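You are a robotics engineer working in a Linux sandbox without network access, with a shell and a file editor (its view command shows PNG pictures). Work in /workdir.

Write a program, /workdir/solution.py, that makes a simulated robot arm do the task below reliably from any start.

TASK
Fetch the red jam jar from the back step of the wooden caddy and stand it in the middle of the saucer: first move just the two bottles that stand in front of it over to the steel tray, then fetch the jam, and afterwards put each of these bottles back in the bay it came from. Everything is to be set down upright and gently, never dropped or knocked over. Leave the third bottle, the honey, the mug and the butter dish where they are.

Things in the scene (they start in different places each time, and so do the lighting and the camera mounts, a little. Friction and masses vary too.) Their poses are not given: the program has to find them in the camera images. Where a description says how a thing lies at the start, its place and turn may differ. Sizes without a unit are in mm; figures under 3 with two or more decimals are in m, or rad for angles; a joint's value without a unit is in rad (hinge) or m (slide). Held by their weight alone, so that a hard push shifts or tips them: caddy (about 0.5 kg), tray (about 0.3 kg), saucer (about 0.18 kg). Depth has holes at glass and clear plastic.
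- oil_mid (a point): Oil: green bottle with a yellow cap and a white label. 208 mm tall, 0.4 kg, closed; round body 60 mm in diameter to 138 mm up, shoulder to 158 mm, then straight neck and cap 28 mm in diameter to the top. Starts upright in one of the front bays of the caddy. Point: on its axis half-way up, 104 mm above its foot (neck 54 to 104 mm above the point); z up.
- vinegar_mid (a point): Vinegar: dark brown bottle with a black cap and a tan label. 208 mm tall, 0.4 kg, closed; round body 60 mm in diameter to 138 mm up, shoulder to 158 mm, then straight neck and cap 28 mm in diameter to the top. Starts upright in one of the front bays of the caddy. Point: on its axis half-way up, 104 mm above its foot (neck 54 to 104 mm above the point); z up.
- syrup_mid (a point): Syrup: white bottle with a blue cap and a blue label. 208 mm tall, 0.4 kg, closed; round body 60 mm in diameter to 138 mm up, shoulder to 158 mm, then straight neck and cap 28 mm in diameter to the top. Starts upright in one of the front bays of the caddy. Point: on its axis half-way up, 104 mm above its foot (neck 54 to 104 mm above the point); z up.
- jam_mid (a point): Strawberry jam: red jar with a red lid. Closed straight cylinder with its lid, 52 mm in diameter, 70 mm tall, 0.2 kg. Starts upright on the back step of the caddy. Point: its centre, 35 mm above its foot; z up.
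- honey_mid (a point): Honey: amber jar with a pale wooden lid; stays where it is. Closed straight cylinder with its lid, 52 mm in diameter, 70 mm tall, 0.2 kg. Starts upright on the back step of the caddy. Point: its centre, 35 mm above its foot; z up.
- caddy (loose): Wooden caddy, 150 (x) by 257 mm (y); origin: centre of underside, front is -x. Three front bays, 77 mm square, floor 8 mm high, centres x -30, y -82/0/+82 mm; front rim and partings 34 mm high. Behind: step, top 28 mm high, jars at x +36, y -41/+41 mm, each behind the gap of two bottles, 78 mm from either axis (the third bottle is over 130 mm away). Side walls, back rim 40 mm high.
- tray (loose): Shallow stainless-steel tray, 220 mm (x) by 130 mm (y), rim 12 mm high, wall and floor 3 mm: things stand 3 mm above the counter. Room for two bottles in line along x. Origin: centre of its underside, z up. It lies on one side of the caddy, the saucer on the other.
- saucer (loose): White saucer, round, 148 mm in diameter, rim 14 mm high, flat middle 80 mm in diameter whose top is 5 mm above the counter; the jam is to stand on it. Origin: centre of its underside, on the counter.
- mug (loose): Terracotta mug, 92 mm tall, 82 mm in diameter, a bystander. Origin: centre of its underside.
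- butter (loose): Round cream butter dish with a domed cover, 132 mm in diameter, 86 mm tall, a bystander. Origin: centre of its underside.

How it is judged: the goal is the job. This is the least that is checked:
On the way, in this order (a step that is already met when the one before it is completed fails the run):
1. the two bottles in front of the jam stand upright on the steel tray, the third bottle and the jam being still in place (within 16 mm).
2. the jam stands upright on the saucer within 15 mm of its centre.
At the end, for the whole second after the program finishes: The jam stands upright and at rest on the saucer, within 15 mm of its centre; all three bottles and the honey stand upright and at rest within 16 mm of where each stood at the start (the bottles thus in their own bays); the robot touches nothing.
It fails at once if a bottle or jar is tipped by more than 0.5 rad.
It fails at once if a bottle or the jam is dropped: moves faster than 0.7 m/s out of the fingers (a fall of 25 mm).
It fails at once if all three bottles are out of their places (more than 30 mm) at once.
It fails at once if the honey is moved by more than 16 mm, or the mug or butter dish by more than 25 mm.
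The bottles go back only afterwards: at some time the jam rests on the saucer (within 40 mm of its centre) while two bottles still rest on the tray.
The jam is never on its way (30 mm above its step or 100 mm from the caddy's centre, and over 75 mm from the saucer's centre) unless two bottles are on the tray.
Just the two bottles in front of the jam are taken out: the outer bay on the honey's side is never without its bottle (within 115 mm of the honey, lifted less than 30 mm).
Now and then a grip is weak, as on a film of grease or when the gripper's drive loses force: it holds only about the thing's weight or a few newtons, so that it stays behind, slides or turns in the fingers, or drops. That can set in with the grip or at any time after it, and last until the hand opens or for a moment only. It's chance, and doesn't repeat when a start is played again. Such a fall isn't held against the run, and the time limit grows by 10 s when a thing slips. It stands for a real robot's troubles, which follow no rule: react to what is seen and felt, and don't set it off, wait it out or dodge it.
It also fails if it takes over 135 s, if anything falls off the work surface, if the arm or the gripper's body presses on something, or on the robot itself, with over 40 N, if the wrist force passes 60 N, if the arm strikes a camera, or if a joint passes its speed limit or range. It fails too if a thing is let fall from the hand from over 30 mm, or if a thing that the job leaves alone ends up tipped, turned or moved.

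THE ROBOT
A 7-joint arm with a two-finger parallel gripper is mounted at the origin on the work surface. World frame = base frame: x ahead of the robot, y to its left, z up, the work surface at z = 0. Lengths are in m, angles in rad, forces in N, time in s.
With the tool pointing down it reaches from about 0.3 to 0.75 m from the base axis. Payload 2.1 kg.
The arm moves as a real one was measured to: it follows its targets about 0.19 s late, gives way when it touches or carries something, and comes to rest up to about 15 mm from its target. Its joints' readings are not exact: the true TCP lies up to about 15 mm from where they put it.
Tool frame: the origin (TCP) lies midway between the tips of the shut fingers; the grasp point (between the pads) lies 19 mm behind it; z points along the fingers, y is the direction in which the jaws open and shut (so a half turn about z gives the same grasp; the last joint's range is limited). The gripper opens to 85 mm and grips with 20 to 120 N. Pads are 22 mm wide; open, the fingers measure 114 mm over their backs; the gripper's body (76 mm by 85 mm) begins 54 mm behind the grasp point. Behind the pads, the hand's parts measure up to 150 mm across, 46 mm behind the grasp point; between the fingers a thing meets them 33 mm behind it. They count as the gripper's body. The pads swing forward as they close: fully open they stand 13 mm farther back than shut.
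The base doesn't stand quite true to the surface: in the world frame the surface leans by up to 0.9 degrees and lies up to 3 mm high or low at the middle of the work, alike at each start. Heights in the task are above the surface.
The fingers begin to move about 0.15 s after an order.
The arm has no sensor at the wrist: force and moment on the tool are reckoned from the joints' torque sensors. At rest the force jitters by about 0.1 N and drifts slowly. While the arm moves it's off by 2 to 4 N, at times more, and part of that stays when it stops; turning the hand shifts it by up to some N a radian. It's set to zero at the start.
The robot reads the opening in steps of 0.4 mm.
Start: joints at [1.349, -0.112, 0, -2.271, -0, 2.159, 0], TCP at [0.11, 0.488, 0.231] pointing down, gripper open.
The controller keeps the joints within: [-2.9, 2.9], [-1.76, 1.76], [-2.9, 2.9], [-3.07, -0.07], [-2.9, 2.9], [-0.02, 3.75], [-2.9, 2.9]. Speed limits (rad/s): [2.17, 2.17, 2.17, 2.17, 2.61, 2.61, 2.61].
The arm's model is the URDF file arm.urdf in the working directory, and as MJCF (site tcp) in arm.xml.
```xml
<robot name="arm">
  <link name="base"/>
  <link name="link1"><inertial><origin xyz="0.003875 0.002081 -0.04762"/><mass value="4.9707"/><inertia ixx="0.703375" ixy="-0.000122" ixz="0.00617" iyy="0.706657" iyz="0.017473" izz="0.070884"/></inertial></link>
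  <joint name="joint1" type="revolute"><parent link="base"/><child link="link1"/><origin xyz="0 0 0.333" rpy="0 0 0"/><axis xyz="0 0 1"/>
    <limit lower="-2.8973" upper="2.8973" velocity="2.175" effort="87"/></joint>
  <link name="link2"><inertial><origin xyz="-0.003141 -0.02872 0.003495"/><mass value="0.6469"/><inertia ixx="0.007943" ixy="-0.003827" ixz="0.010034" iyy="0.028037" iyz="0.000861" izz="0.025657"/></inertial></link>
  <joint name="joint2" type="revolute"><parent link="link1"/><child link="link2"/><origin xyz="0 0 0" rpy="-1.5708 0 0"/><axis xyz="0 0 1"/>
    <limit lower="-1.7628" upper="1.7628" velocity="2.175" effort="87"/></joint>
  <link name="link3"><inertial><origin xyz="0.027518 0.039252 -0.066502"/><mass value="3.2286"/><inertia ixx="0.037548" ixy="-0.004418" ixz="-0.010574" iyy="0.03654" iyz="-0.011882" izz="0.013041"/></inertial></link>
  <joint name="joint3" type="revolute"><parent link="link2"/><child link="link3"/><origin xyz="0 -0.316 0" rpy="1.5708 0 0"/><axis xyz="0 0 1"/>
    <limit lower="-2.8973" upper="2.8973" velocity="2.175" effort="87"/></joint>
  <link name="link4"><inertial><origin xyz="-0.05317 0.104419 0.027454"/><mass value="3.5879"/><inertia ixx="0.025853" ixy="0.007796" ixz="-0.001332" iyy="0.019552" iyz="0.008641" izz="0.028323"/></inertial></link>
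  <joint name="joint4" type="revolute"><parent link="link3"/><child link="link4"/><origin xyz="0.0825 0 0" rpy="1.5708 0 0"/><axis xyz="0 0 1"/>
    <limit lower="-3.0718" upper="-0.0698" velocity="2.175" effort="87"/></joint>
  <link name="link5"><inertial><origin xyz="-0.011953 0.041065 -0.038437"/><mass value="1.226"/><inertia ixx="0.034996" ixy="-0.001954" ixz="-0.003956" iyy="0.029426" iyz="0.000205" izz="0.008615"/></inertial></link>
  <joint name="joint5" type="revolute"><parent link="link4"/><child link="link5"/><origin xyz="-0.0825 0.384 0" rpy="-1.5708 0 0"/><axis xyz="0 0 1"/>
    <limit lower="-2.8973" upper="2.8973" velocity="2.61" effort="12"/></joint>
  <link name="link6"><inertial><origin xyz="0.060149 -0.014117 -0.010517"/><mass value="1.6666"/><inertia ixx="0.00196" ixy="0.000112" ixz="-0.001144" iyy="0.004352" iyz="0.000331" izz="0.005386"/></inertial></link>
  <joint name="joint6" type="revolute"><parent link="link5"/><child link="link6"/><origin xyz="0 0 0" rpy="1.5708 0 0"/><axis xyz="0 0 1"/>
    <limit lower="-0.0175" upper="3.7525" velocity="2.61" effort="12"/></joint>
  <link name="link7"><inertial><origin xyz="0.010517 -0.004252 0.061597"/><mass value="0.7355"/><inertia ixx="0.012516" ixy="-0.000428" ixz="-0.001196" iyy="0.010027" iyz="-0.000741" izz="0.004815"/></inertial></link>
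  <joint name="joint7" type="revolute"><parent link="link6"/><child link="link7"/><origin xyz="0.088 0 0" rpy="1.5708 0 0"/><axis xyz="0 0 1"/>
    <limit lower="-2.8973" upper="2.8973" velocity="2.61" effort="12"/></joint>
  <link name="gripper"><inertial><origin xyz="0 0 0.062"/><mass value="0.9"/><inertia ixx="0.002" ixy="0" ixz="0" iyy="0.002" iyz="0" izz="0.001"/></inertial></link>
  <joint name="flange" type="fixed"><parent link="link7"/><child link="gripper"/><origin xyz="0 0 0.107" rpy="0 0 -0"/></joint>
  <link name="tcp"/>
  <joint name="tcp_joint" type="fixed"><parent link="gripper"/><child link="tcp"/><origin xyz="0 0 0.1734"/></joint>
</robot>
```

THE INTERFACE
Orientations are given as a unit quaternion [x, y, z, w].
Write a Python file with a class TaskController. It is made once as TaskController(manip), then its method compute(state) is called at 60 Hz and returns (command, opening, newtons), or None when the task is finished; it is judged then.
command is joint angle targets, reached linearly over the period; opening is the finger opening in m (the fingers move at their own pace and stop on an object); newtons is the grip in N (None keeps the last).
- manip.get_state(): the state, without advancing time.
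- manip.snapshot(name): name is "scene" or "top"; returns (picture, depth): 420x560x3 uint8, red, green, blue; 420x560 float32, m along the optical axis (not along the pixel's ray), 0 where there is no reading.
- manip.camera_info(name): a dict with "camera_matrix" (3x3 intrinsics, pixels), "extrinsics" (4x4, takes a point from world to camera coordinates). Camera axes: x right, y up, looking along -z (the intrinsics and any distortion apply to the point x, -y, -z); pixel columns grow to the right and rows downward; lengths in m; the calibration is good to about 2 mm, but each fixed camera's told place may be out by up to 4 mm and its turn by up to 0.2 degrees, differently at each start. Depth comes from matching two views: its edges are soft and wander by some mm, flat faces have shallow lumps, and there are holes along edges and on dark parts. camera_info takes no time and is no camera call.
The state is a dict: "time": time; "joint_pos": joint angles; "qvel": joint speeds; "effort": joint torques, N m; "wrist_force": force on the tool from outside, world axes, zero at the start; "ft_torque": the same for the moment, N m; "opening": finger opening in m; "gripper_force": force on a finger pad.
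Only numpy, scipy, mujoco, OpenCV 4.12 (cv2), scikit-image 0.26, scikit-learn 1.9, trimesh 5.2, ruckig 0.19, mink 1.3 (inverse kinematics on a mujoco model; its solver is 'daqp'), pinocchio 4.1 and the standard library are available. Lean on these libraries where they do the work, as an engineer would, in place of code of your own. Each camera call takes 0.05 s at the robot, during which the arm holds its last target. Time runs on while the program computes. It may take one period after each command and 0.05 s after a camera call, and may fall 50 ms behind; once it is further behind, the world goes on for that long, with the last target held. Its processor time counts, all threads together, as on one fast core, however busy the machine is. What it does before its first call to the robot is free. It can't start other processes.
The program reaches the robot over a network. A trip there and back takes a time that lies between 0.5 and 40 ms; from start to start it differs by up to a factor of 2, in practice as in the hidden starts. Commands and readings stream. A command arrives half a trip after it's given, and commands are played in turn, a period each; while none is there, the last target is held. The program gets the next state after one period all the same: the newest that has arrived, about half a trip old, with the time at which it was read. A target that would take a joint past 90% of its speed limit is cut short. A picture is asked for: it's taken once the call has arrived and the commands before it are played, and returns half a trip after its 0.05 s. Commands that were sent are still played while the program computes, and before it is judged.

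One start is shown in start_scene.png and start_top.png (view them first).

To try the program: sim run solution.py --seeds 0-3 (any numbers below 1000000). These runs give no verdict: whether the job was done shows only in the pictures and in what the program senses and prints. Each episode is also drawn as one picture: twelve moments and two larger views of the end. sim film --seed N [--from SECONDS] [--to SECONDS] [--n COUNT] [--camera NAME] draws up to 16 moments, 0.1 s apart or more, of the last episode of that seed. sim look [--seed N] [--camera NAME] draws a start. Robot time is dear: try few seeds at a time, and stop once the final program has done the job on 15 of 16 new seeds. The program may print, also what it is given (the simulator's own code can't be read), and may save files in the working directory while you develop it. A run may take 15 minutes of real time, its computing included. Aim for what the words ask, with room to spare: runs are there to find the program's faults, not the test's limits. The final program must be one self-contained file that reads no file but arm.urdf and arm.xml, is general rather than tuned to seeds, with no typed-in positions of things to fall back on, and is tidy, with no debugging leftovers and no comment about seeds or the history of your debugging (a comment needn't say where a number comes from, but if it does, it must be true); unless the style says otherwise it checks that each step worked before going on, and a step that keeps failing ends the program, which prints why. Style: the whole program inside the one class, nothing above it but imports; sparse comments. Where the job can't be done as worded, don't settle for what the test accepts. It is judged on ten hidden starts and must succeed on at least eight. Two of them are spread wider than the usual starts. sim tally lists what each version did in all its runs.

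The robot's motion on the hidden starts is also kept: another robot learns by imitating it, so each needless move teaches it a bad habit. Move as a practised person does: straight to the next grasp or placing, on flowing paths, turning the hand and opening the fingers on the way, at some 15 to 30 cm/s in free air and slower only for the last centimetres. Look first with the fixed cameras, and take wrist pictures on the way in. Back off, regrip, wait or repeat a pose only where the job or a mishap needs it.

View /workdir/start_scene.png

View /workdir/start_top.png

```bash
cd /workdir; ls -la; cat arm.xml; sim --help; sim run --help; nproc
```

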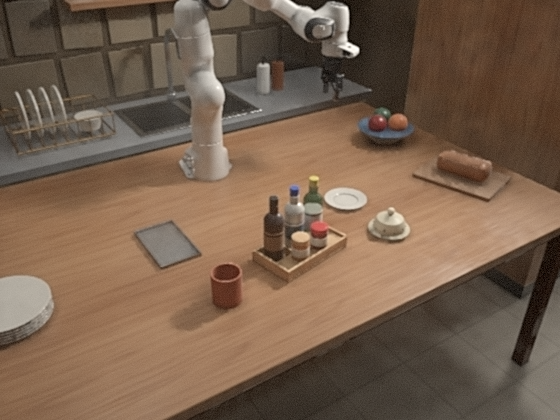

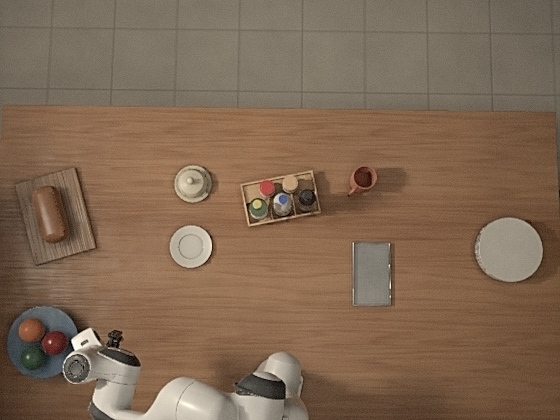

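```text
total 700
drwxr-xr-x  3 agent agent   4096 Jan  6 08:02 .
drwxr-xr-x 23 root  root    4096 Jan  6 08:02 ..
-rw-r--r--  1 agent agent   3563 Jan  1  1970 arm.urdf
-rw-r--r--  1 agent agent   2532 Jan  1  1970 arm.xml
drwxr-xr-x  2 agent agent   4096 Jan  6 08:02 pics
-rw-r--r--  1 agent agent 352709 Jan  1  1970 start_scene.png
-rw-r--r--  1 agent agent 337183 Jan  1  1970 start_top.png
<mujoco model="arm">
  <compiler angle="radian" eulerseq="XYZ"/>
  <worldbody>
    <body name="link1" pos="0 0 0.333" euler="0 0 0">
      <joint name="joint1" axis="0 0 1" range="-2.8973 2.8973" armature="0.175"/>
      <inertial pos="0.003875 0.002081 -0.04762" mass="4.9707" fullinertia="0.703375 0.706657 0.070884 -0.000122 0.00617 0.017473"/>
      <body name="link2" pos="0 0 0" euler="-1.5708 0 0">
        <joint name="joint2" axis="0 0 1" range="-1.7628 1.7628" armature="0.14"/>
        <inertial pos="-0.003141 -0.02872 0.003495" mass="0.6469" fullinertia="0.007943 0.028037 0.025657 -0.003827 0.010034 0.000861"/>
        <body name="link3" pos="0 -0.316 0" euler="1.5708 0 0">
          <joint name="joint3" axis="0 0 1" range="-2.8973 2.8973" armature="0.111"/>
          <inertial pos="0.027518 0.039252 -0.066502" mass="3.2286" fullinertia="0.037548 0.03654 0.013041 -0.004418 -0.010574 -0.011882"/>
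          <body name="link4" pos="0.0825 0 0" euler="1.5708 0 0">
            <joint name="joint4" axis="0 0 1" range="-3.0718 -0.0698" armature="0.136"/>
            <inertial pos="-0.05317 0.104419 0.027454" mass="3.5879" fullinertia="0.025853 0.019552 0.028323 0.007796 -0.001332 0.008641"/>
            <body name="link5" pos="-0.0825 0.384 0" euler="-1.5708 0 0">
              <joint name="joint5" axis="0 0 1" range="-2.8973 2.8973" armature="0.0451"/>
              <inertial pos="-0.011953 0.041065 -0.038437" mass="1.226" fullinertia="0.034996 0.029426 0.008615 -0.001954 -0.003956 0.000205"/>
              <body name="link6" pos="0 0 0" euler="1.5708 0 0">
                <joint name="joint6" axis="0 0 1" range="-0.0175 3.7525" armature="0.0313"/>
                <inertial pos="0.060149 -0.014117 -0.010517" mass="1.6666" fullinertia="0.00196 0.004352 0.005386 0.000112 -0.001144 0.000331"/>
                <body name="link7" pos="0.088 0 0" euler="1.5708 0 0">
                  <joint name="joint7" axis="0 0 1" range="-2.8973 2.8973" armature="0.0281"/>
                  <inertial pos="0.010517 -0.004252 0.061597" mass="0.7355" fullinertia="0.012516 0.010027 0.004815 -0.000428 -0.001196 -0.000741"/>
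                  <body name="gripper" pos="0 0 0.107" euler="0 0 -0">
                    <inertial pos="0 0 0.062" mass="0.9" diaginertia="0.002 0.002 0.001"/>
                    <site name="tcp" pos="0 0 0.1734"/>
                  </body>
                </body>
              </body>
            </body>
          </body>
        </body>
      </body>
    </body>
  </worldbody>
</mujoco>usage: sim [-h] {run,look,film,tally} ...

positional arguments:
  {run,look,film,tally}

options:
  -h, --help            show this help message and exit
usage: sim run [-h] [--seeds SEEDS] [--film] program

positional arguments:
  program

options:
  -h, --help     show this help message and exit
  --seeds SEEDS
  --film
4
```

```bash
cd /workdir; sim look --help; sim film --help; mkdir -p data; cat > grab.py <<'E'
import numpy as np, pickle, time, os
class TaskController:
    def __init__(s, m):
        s.m=m; d={}
        for n in ('scene','top'):
            d[n]=[m.snapshot(n) for _ in range(3)]; d[n+'_info']=m.camera_info(n)
        d['state']=m.get_state()
        print(d['state'], d['scene_info'], d['top_info'])
        k=len(os.listdir('/workdir/data'))
        pickle.dump(d,open('/workdir/data/s%d_%d.pkl'%(k,os.getpid()),'wb'))
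    def compute(s,st): return None
E
time sim run grab.py --seeds 0-5; ls data pics
```

```text
usage: sim look [-h] [--seed SEED] [--camera CAMERA]

options:
  -h, --help       show this help message and exit
  --seed SEED
  --camera CAMERA
usage: sim film [-h] [--seed SEED] [--from START] [--to STOP] [--n N]
                [--camera CAMERA]

options:
  -h, --help       show this help message and exit
  --seed SEED
  --from START
  --to STOP
  --n N
  --camera CAMERA
seed 0: ran (1.9 s, 0.2 s of it while the program computed)
  peaks (forces smoothed over 0.04 s; joint_speed as a share of its limit): {'wrist_N': 0.06, 'joint_speed': 0.0}
  printed:
    {'time': 0.5917, 'joint_pos': array([ 1.34898566e+00, -1.12504066e-01, -9.51106301e-04, -2.27006668e+00,
            6.99289880e-06,  2.15946946e+00,  3.01001065e-05]), 'qvel': array([ 0.00116226,  0.00354298, -0.00050847, -0.00062164, -0.00029501,
           -0.00257487,  0.00102584]), 'effort': array([  0.21294077, -25.83550701,   0.16194651,  22.39993843,
             0.59000375,   2.46206726,  -0.06163359]), 'wrist_force': array([-0.09922956, -0.18339994, -0.11980437]), 'ft_torque': array([-0.04610015,  0.01119839,  0.01285626]), 'gripper_force': 0.0, 'opening': 0.08523900000000001} {'camera_matrix': array([[551.52581108,   0.        , 281.99910248],
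           [  0.        , 551.52581108, 211.22182527],
           [  0.        ,   0.        ,   1.        ]]), 'extrinsics': array([[ 0.57509915,  0.8180667 , -0.00527756, -0.3110902 ],
           [-0.44099936,  0.31544226,  0.84024743,  0.16086249],
           [ 0.68904321, -0.48089818,  0.54217746, -2.09937564],
           [ 0.        ,  0.        ,  0.        ,  1.        ]])} {'camera_matrix': array([[570.76327708,   0.        , 280.25948641],
           [  0.        , 570.76327708, 219.18715836],
           [  0.        ,   0.        ,   1.        ]]), 'extrinsics': array([[-0.00592788, -0.99990562,  0.0123939 , -0.00871583],
           [ 0.99183815, -0.00430054,  0.12743075, -0.55303318],
           [-0.12736542,  0.01304814,  0.99177003, -1.94253352],
           [ 0.        ,  0.        ,  0.        ,  1.        ]])}
seed 1: ran (2.06 s, 0.34 s of it while the program computed)
  peaks (forces smoothed over 0.04 s; joint_speed as a share of its limit): {'wrist_N': 0.06, 'joint_speed': 0.0}
  printed:
    {'time': 0.75, 'joint_pos': array([ 1.34895688e+00, -1.12578789e-01, -8.82360999e-04, -2.27004980e+00,
           -2.94906047e-05,  2.15947335e+00, -1.44390531e-05]), 'qvel': array([-1.89306151e-03, -1.88846498e-05, -1.67567931e-04,  3.04071751e-03,
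            1.03028451e-03,  8.23248930e-04,  7.79555839e-04]), 'effort': array([  0.21002943, -25.83764421,   0.16343401,  22.29006432,
             0.57651093,   2.3845057 ,  -0.0667308 ]), 'wrist_force': array([-0.008512  ,  0.15439022, -0.11888019]), 'ft_torque': array([0.0031559 , 0.00110246, 0.00578875]), 'gripper_force': 0.0, 'opening': 0.08523900000000001} {'camera_matrix': array([[551.52581108,   0.        , 281.99910248],
           [  0.        , 551.52581108, 211.22182527],
           [  0.        ,   0.        ,   1.        ]]), 'extrinsics': array([[ 5.85621675e-01,  8.10584443e-01, -3.37346653e-04,
            -3.22933028e-01],
           [-4.24632447e-01,  3.07137988e-01,  8.51676900e-01,
             1.53529939e-01],
           [ 6.90459658e-01, -4.98617204e-01,  5.24067119e-01,
            -2.09153537e+00],
           [ 0.00000000e+00,  0.00000000e+00,  0.00000000e+00,
             1.00000000e+00]])} {'camera_matrix': array([[570.76327708,   0.        , 280.25948641],
           [  0.        , 570.76327708, 219.18715836],
           [  0.        ,   0.        ,   1.        ]]), 'extrinsics': array([[-0.02010902, -0.99976592,  0.00798389,  0.01395928],
           [ 0.99101391, -0.01887551,  0.13242036, -0.55037436],
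           [-0.13223866,  0.01057499,  0.99116149, -1.96420927],
           [ 0.        ,  0.        ,  0.        ,  1.        ]])}
seed 2: ran (2.19 s, 0.45 s of it while the program computed)
  peaks (forces smoothed over 0.04 s; joint_speed as a share of its limit): {'wrist_N': 0.06, 'joint_speed': 0.0}
  printed:
    {'time': 0.8833, 'joint_pos': array([ 1.34898012e+00, -1.12606755e-01, -9.40751122e-04, -2.27008036e+00,
           -2.84684464e-05,  2.15951181e+00,  9.32784810e-06]), 'qvel': array([-0.00041638, -0.00156096,  0.00044582, -0.00177429, -0.0017581 ,
            0.00170614,  0.00441337]), 'effort': array([  0.28107234, -25.73795821,   0.24395494,  22.27003019,
             0.59344823,   2.39072209,  -0.09327954]), 'wrist_force': array([ 0.0985372 , -0.18810514,  0.07995625]), 'ft_torque': array([ 4.50263043e-03, -9.05159133e-05, -7.44532935e-03]), 'gripper_force': 0.0, 'opening': 0.08523900000000001} {'camera_matrix': array([[551.52581108,   0.        , 281.99910248],
           [  0.        , 551.52581108, 211.22182527],
           [  0.        ,   0.        ,   1.        ]]), 'extrinsics': array([[ 0.57619925,  0.81677289, -0.02960521, -0.30510605],
           [-0.4276777 ,  0.33218066,  0.84068293,  0.16869726],
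           [ 0.69648131, -0.47173939,  0.5407178 , -2.10836904],
           [ 0.        ,  0.        ,  0.        ,  1.        ]])} {'camera_matrix': array([[570.76327708,   0.        , 280.25948641],
           [  0.        , 570.76327708, 219.18715836],
           [  0.        ,   0.        ,   1.        ]]), 'extrinsics': array([[ 0.01480324, -0.99947099,  0.02895881, -0.02068192],
           [ 0.99133448,  0.0184511 ,  0.13005964, -0.55689798],
           [-0.13052516,  0.02678256,  0.99108318, -1.96701552],
           [ 0.        ,  0.        ,  0.        ,  1.        ]])}
seed 3: ran (2.16 s, 0.44 s of it while the program computed)
  peaks (forces smoothed over 0.04 s; joint_speed as a share of its limit): {'wrist_N': 0.06, 'joint_speed': 0.0}
  printed:
    {'time': 0.85, 'joint_pos': array([ 1.34901089e+00, -1.12571396e-01, -9.26576308e-04, -2.27007035e+00,
           -1.19106235e-05,  2.15951142e+00, -4.38857342e-05]), 'qvel': array([-3.54685015e-04,  6.50139458e-04, -4.61610999e-04,  1.35237586e-03,
            3.27251907e-04,  1.81137853e-05,  3.35302596e-03]), 'effort': array([  0.14016623, -25.75699728,   0.09414691,  22.29504303,
             0.57167534,   2.39924559,  -0.06949698]), 'wrist_force': array([-0.21777474, -0.1958084 ,  0.08167782]), 'ft_torque': array([-0.00313735,  0.00939087,  0.00707687]), 'gripper_force': 0.0, 'opening': 0.08523900000000001} {'camera_matrix': array([[551.52581108,   0.        , 281.99910248],
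           [  0.        , 551.52581108, 211.22182527],
           [  0.        ,   0.        ,   1.        ]]), 'extrinsics': array([[ 0.57435446,  0.81849511, -0.01351682, -0.30263859],
           [-0.43649333,  0.32018143,  0.8408076 ,  0.17744213],
           [ 0.69252474, -0.4770216 ,  0.54116529, -2.11354948],
           [ 0.        ,  0.        ,  0.        ,  1.        ]])} {'camera_matrix': array([[570.76327708,   0.        , 280.25948641],
           [  0.        , 570.76327708, 219.18715836],
           [  0.        ,   0.        ,   1.        ]]), 'extrinsics': array([[ 2.32169778e-02, -9.99693249e-01,  8.62439694e-03,
             7.44849409e-04],
           [ 9.93440493e-01,  2.40362283e-02,  1.11795560e-01,
            -5.33758185e-01],
           [-1.11968564e-01,  5.97227012e-03,  9.93693802e-01,
            -1.97687385e+00],
           [ 0.00000000e+00,  0.00000000e+00,  0.00000000e+00,
             1.00000000e+00]])}
seed 4: ran (1.7 s)
  peaks (forces smoothed over 0.04 s; joint_speed as a share of its limit): {'wrist_N': 0.06, 'joint_speed': 0.0}
  printed:
    {'time': 0.3917, 'joint_pos': array([ 1.34902034e+00, -1.12506443e-01, -9.41693427e-04, -2.27005857e+00,
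            1.01750951e-05,  2.15948775e+00,  3.35946610e-05]), 'qvel': array([ 0.00150921,  0.00024136,  0.00105956,  0.00040794, -0.00312902,
            0.00165815, -0.00012887]), 'effort': array([  0.26691848, -25.71720734,   0.21861652,  22.19807203,
             0.59879596,   2.3751815 ,  -0.06780907]), 'wrist_force': array([ 0.04107629, -0.06703379,  0.14373729]), 'ft_torque': array([-0.00550891, -0.01381184,  0.00829988]), 'gripper_force': 0.0, 'opening': 0.08523900000000001} {'camera_matrix': array([[551.52581108,   0.        , 281.99910248],
           [  0.        , 551.52581108, 211.22182527],
           [  0.        ,   0.        ,   1.        ]]), 'extrinsics': array([[ 0.57153177,  0.8203928 , -0.01752408, -0.31211019],
           [-0.42442868,  0.31382326,  0.84933813,  0.1361383 ],
           [ 0.70229034, -0.47798601,  0.5275582 , -2.10253267],
           [ 0.        ,  0.        ,  0.        ,  1.        ]])} {'camera_matrix': array([[570.76327708,   0.        , 280.25948641],
           [  0.        , 570.76327708, 219.18715836],
           [  0.        ,   0.        ,   1.        ]]), 'extrinsics': array([[ 1.32950949e-02, -9.99901134e-01,  4.57842637e-03,
            -1.50044745e-03],
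           [ 9.90926222e-01,  1.37879471e-02,  1.33697851e-01,
            -5.54767756e-01],
           [-1.33747760e-01,  2.75935713e-03,  9.91011565e-01,
            -1.96754154e+00],
           [ 0.00000000e+00,  0.00000000e+00,  0.00000000e+00,
             1.00000000e+00]])}
seed 5: ran (1.71 s)
  peaks (forces smoothed over 0.04 s; joint_speed as a share of its limit): {'wrist_N': 0.06, 'joint_speed': 0.0}
  printed:
    {'time': 0.4, 'joint_pos': array([ 1.34903753e+00, -1.12548270e-01, -9.31476955e-04, -2.27008829e+00,
           -3.39905715e-06,  2.15944380e+00,  3.91983841e-05]), 'qvel': array([ 0.00225484,  0.0010602 , -0.00265377, -0.00176741,  0.00230682,
           -0.00067438, -0.00319054]), 'effort': array([ 2.29140969e-01, -2.58167927e+01,  1.85007072e-01,  2.23651210e+01,
            6.31040256e-01,  2.47026643e+00, -2.20518183e-02]), 'wrist_force': array([ 0.08150468, -0.2360952 ,  0.09597162]), 'ft_torque': array([-0.08077673, -0.00508907,  0.05449977]), 'gripper_force': 0.0, 'opening': 0.08523900000000001} {'camera_matrix': array([[551.52581108,   0.        , 281.99910248],
           [  0.        , 551.52581108, 211.22182527],
           [  0.        ,   0.        ,   1.        ]]), 'extrinsics': array([[ 0.57314855,  0.81939072,  0.00997923, -0.3137985 ],
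           [-0.44258701,  0.29928652,  0.84530723,  0.16303285],
           [ 0.68965025, -0.4889033 ,  0.53418733, -2.10224056],
           [ 0.        ,  0.        ,  0.        ,  1.        ]])} {'camera_matrix': array([[570.76327708,   0.        , 280.25948641],
           [  0.        , 570.76327708, 219.18715836],
           [  0.        ,   0.        ,   1.        ]]), 'extrinsics': array([[-1.48382416e-02, -9.99666725e-01,  2.11250137e-02,
            -1.38427786e-03],
           [ 9.92127947e-01, -1.20923763e-02,  1.24643133e-01,
            -5.42774364e-01],
           [-1.24346141e-01,  2.28082014e-02,  9.91976725e-01,
            -1.95887571e+00],
           [ 0.00000000e+00,  0.00000000e+00,  0.00000000e+00,
             1.00000000e+00]])}
6 run
data:
s0_980.pkl
s1_987.pkl
s2_978.pkl
s3_982.pkl
s4_2103.pkl
s5_2098.pkl

pics:

real	1m7.331s
user	0m0.051s
sys	0m0.064s
```

```bash
cd /workdir; cat > v.py <<'E'
import pickle,glob,cv2,numpy as np
fs=sorted(glob.glob('data/s*.pkl'))
def cloud(dep,info):
    K=info['camera_matrix'];T=np.linalg.inv(info['extrinsics'])
    v,u=np.mgrid[:420,:560]
    p=np.stack([(u-K[0,2])/K[0,0]*dep,-(v-K[1,2])/K[1,1]*dep,-dep],-1)
    return p@T[:3,:3].T+T[:3,3]
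if __name__=='__main__':
  for n,(x0,x1,y0,y1) in (('top',(140,420,140,320)),('scene',(130,430,150,330))):
    rows=[]
    for f in fs:
        d=pickle.load(open(f,'rb'))
        im,dep=d[n][0];P=cloud(dep,d[n+'_info'])
        h=cv2.applyColorMap(np.clip((P[...,2]+.02)/.25*255,0,255).astype('u1'),cv2.COLORMAP_TURBO);h[dep==0]=0
        rows.append(cv2.resize(np.hstack([im[y0:y1,x0:x1,::-1],h[y0:y1,x0:x1]]),None,fx=3,fy=3,interpolation=cv2.INTER_CUBIC))
    cv2.imwrite(n+'A.png',np.vstack(rows[:3]));cv2.imwrite(n+'B.png',np.vstack(rows[3:]))
E
python3 v.py; ls -R pics; sim tally
```

View /workdir/topA.png

View /workdir/sceneA.png

View /workdir/topB.png

```text
pics:
version 1, grab.py: 6 runs, on seeds 0-5; peak wrist force 0 N, highest fall 0 mm, largest shift of a thing to be left alone 0 mm
The program as it stands hasn't run.
```

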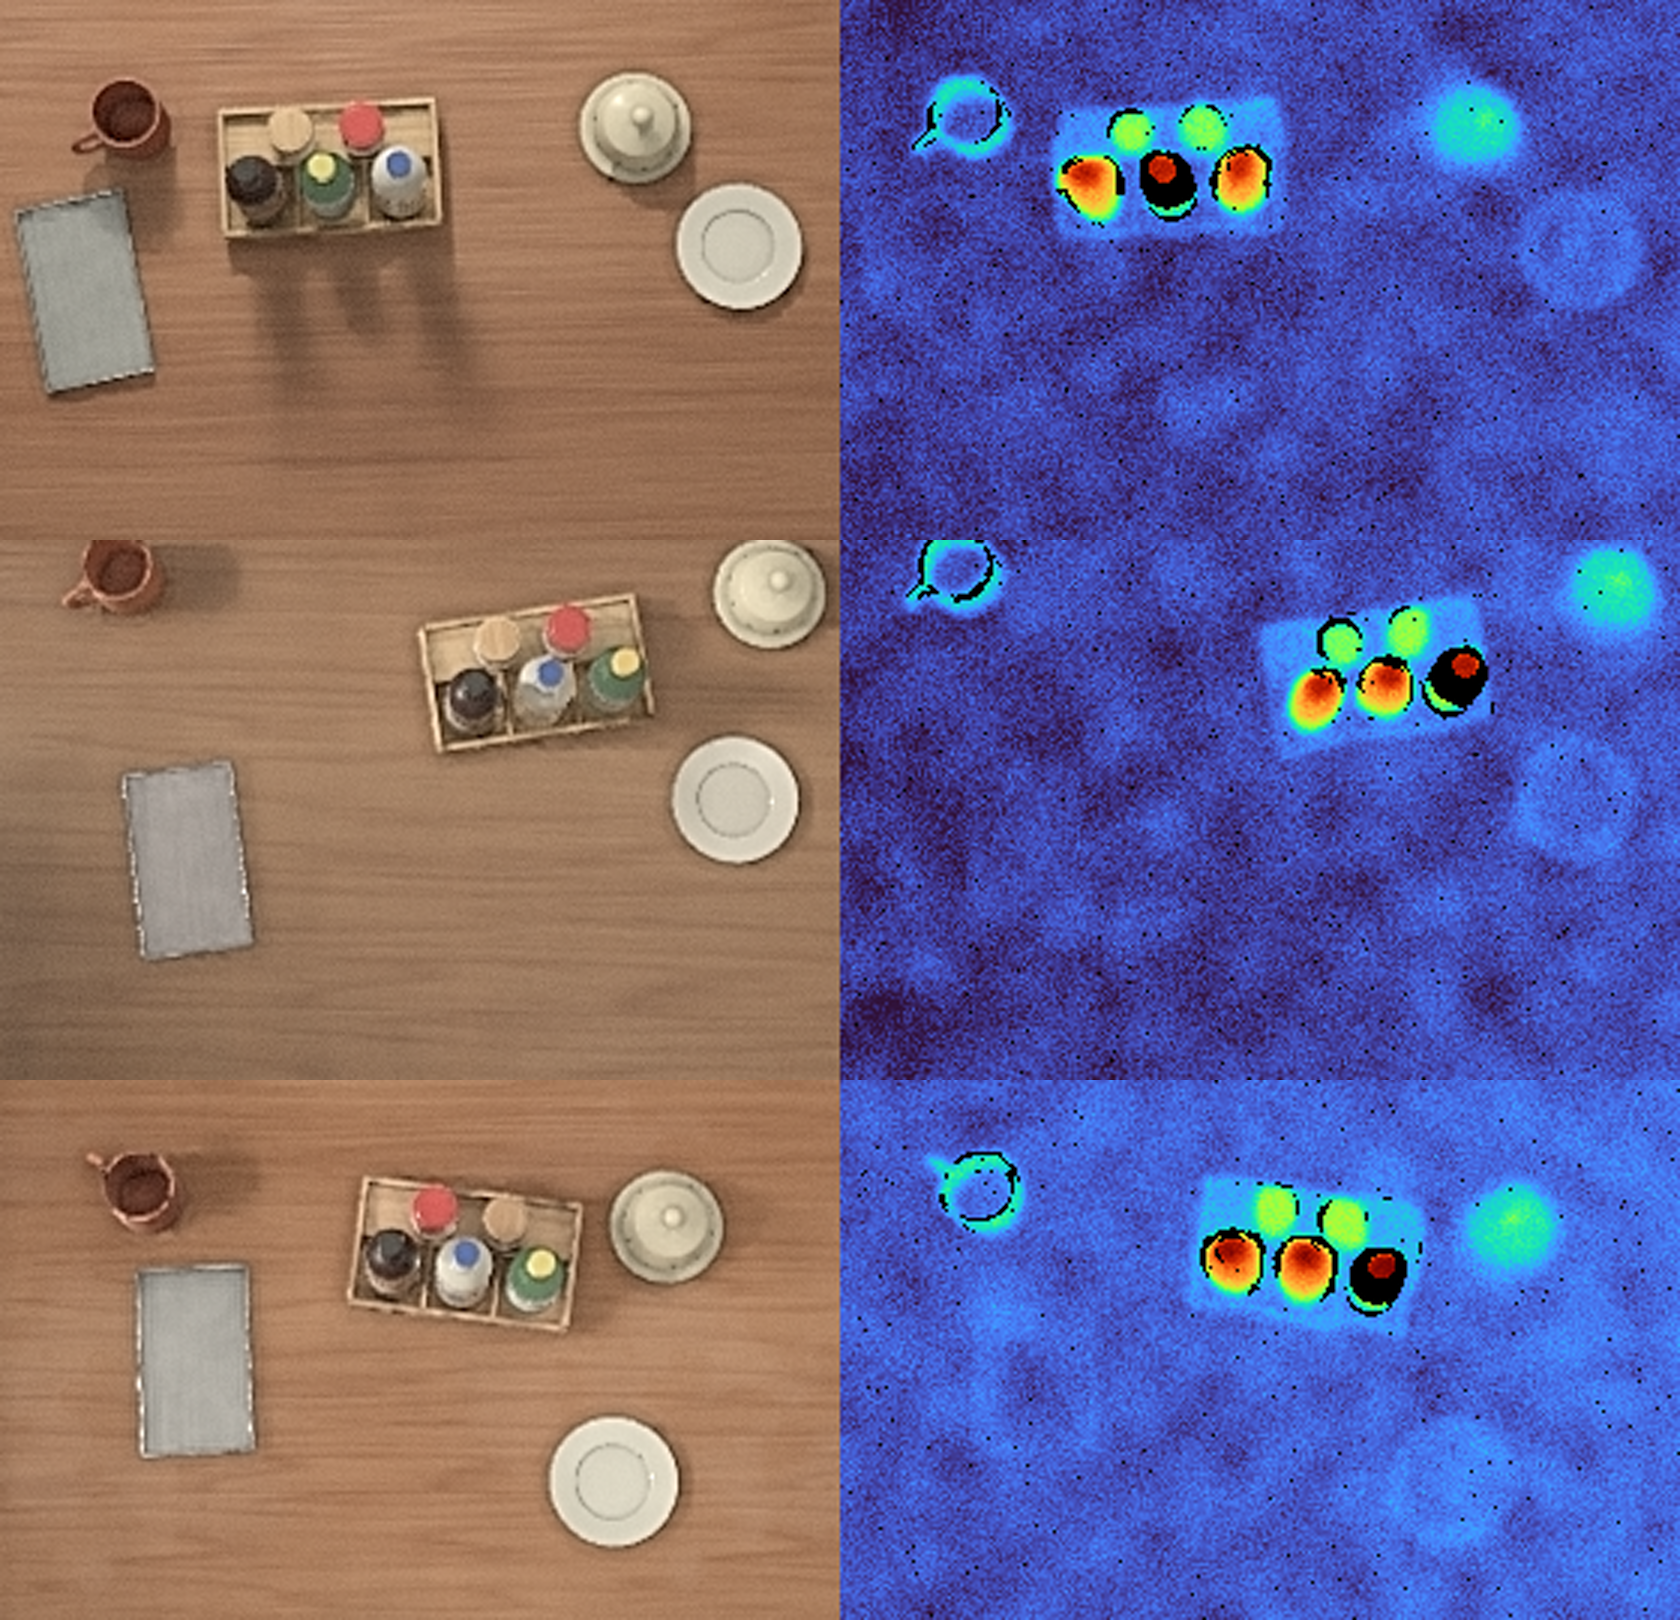

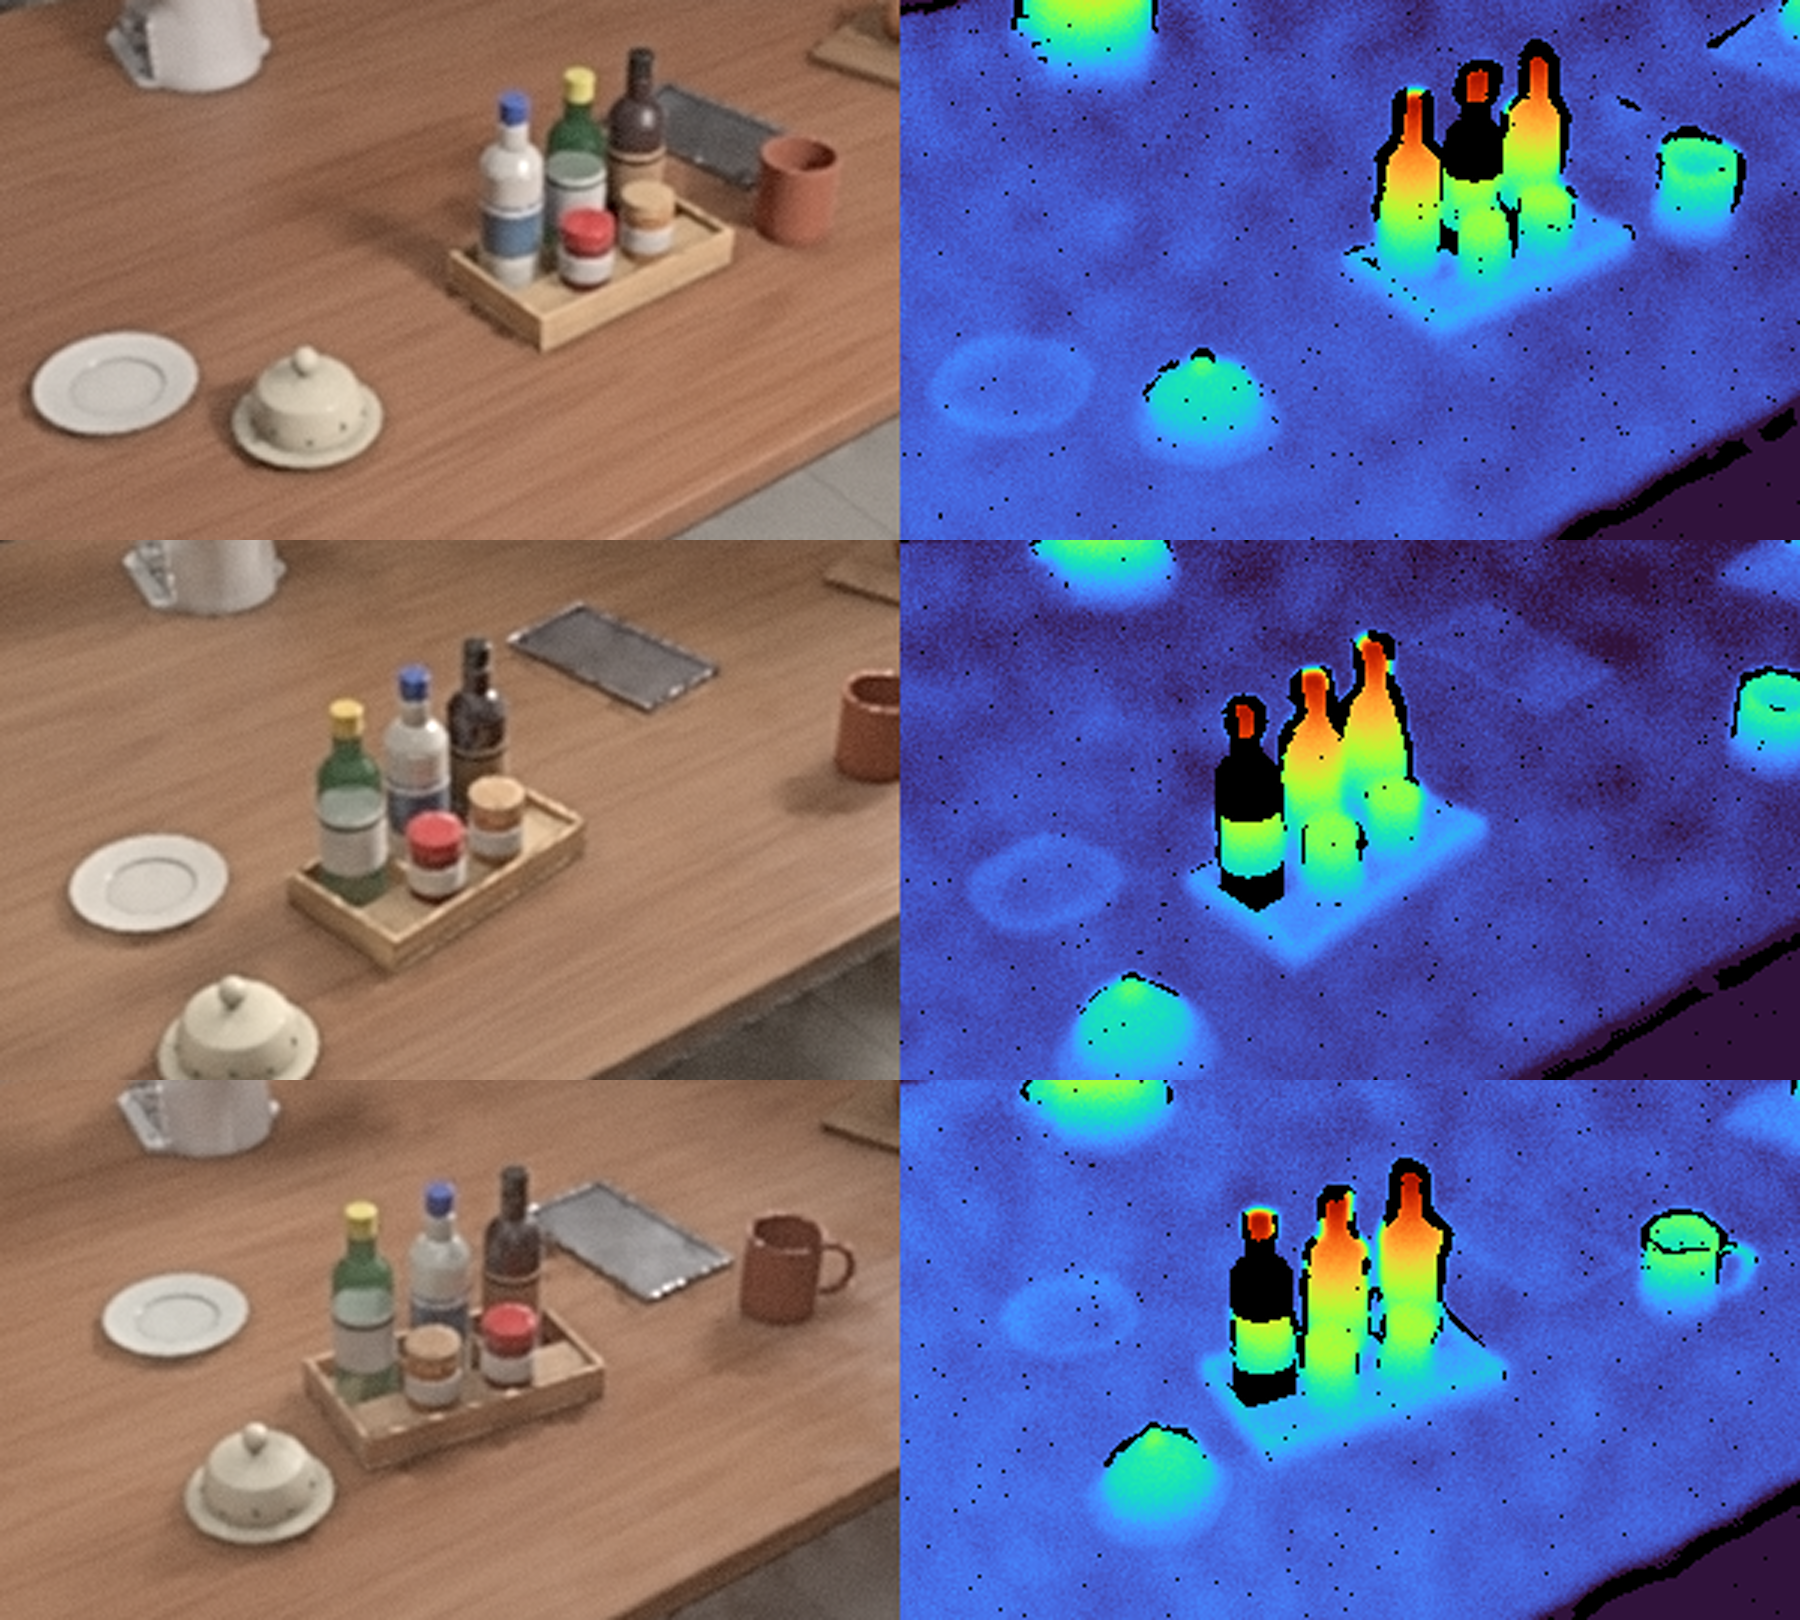

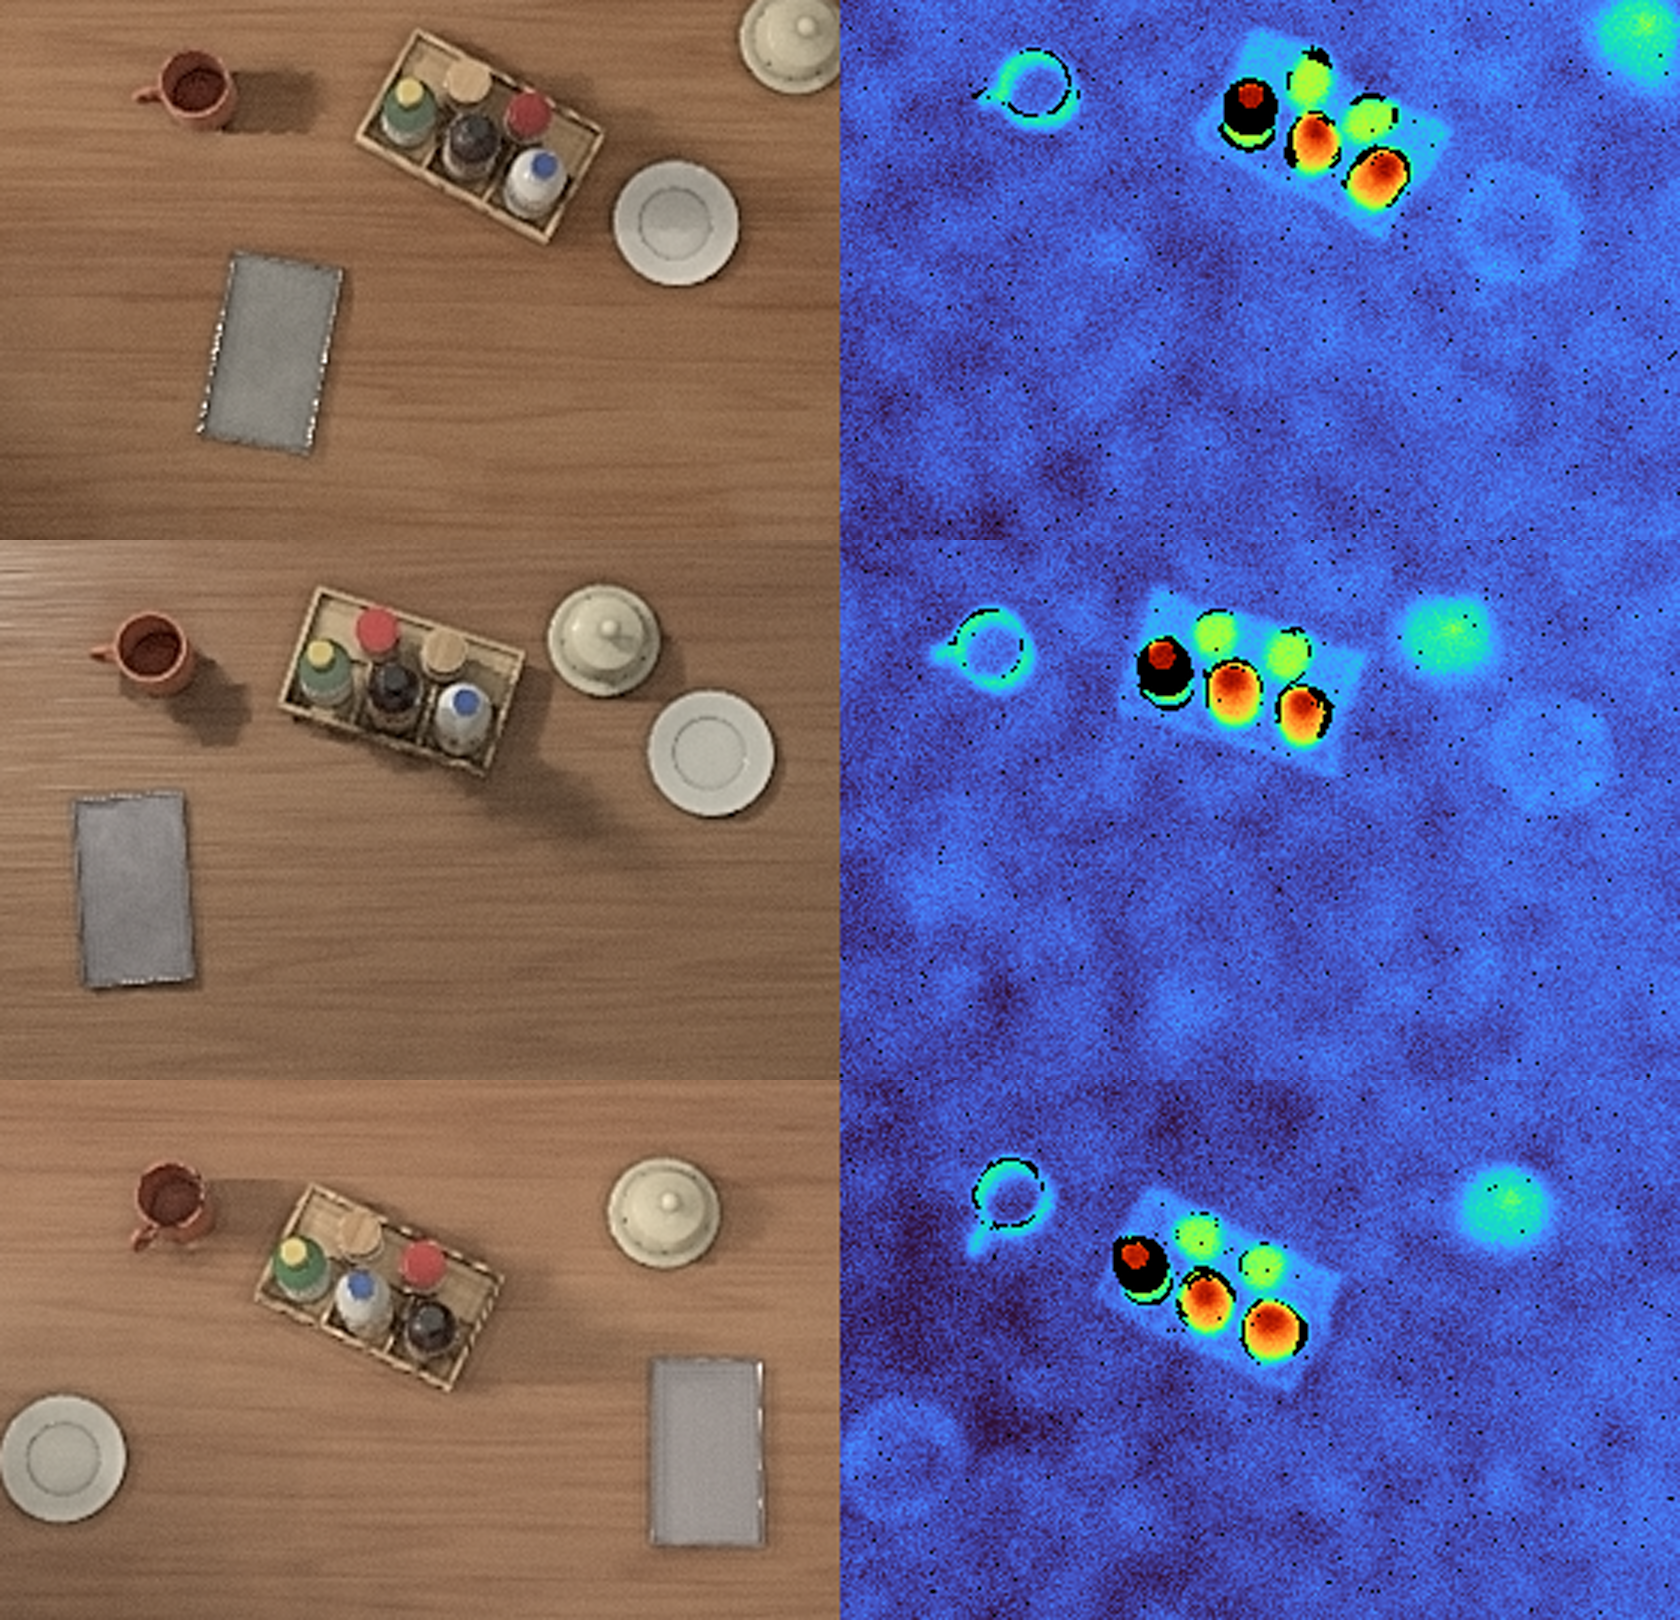

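```bash
cd /workdir; cat > exp1.py <<'E'
import numpy as np, pickle, os, mujoco
from scipy.spatial.transform import Rotation as Ro
class TaskController:
    def __init__(s, m):
        s.M=mujoco.MjModel.from_xml_path('arm.xml'); s.D=mujoco.MjData(s.M)
        s.m=m; s.d={'shots':[],'log':[]}
        for n in ('scene','top'): s.d[n+'_info']=m.camera_info(n)
        s.st=m.get_state(); s.q=s.st['joint_pos'].copy(); s.g=s.run(); s.op=.085
    def fk(s,q):
        s.D.qpos[:]=q; mujoco.mj_kinematics(s.M,s.D); mujoco.mj_comPos(s.M,s.D)
        J=np.zeros((6,7)); mujoco.mj_jacSite(s.M,s.D,J[:3],J[3:],0)
        return s.D.site_xpos[0].copy(), s.D.site_xmat[0].reshape(3,3).copy(),J
    def ik(s,p,yaw,q):
        R=Ro.from_euler('xz',[np.pi,yaw]).as_matrix(); q=q.copy()
        for _ in range(3):
            a,b,J=s.fk(q); e=np.r_[p-a,Ro.from_matrix(R@b.T).as_rotvec()]
            k=[0,1,3,4,5,6]; q[k]+=np.linalg.solve(J[:,k],e)
        return q
    def shot(s):
        s.d['shots'].append(dict(st=s.st,scene=s.m.snapshot('scene'),top=s.m.snapshot('top')))
    def run(s):
        s.shot()
        p,R,_=s.fk(s.q); a=np.r_[p,np.arctan2(R[1,0],R[0,0])]
        for i,b in enumerate([(.4,.3,.28,1.57),(.6,.1,.28,1.57),(.6,.1,.28,.8),(.6,.1,.28,0),(.6,.1,.28,-.8),(.6,-.15,.28,-1.57),(.4,-.35,.28,-1.57),(.36,0,.28,-.6),(.36,0,.12,-.6),(.36,0,.12,.95),(.36,0,.28,.95),(.7,0,.28,1.57),(.5,.35,.28,1.57)]):
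            b=np.array(b); T=max(np.linalg.norm(b[:3]-a[:3])/.18,abs(b[3]-a[3])/.9,.8); n=int(T*60)
            for k in range(1,n+1):
                u=k/n; u=u**3*(10-15*u+6*u*u); x=a+(b-a)*u; s.q=s.ik(x[:3],x[3],s.q); yield
            for k in range(50): yield
            s.shot(); a=b
        s.op=.028
        for k in range(70): yield
        s.shot()
        pickle.dump(s.d,open('/workdir/data/e%d_%d.pkl'%(len(os.listdir('/workdir/data')),os.getpid()),'wb'))
    def compute(s,st):
        s.st=st
        try: next(s.g)
        except StopIteration: return None
        s.d['log'].append((st,s.q.copy()))
        return s.q,s.op,60
E
time sim run exp1.py --seeds 0-2; ls data pics
```

```text
seed 0: ran (34.53 s, 0.62 s of it while the program computed)
  peaks (forces smoothed over 0.04 s; joint_speed as a share of its limit): {'wrist_N': 2.14, 'joint_speed': 0.63}
seed 1: ran (34.2 s, 0.2 s of it while the program computed)
  peaks (forces smoothed over 0.04 s; joint_speed as a share of its limit): {'wrist_N': 2.14, 'joint_speed': 0.63}
seed 2: ran (34.56 s, 0.37 s of it while the program computed)
  peaks (forces smoothed over 0.04 s; joint_speed as a share of its limit): {'wrist_N': 2.16, 'joint_speed': 0.63}
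seed 0 drawn, picture: /workdir/pics/film_9_0.png
seed 1 drawn, picture: /workdir/pics/film_9_1.png
seed 2 drawn, picture: /workdir/pics/film_9_2.png
3 run
data:
e6_2721.pkl
e7_2719.pkl
e8_2720.pkl
s0_980.pkl
s1_987.pkl
s2_978.pkl
s3_982.pkl
s4_2103.pkl
s5_2098.pkl

pics:
film_9_0.png
film_9_1.png
film_9_2.png

real	1m40.651s
user	0m0.060s
sys	0m0.117s
```

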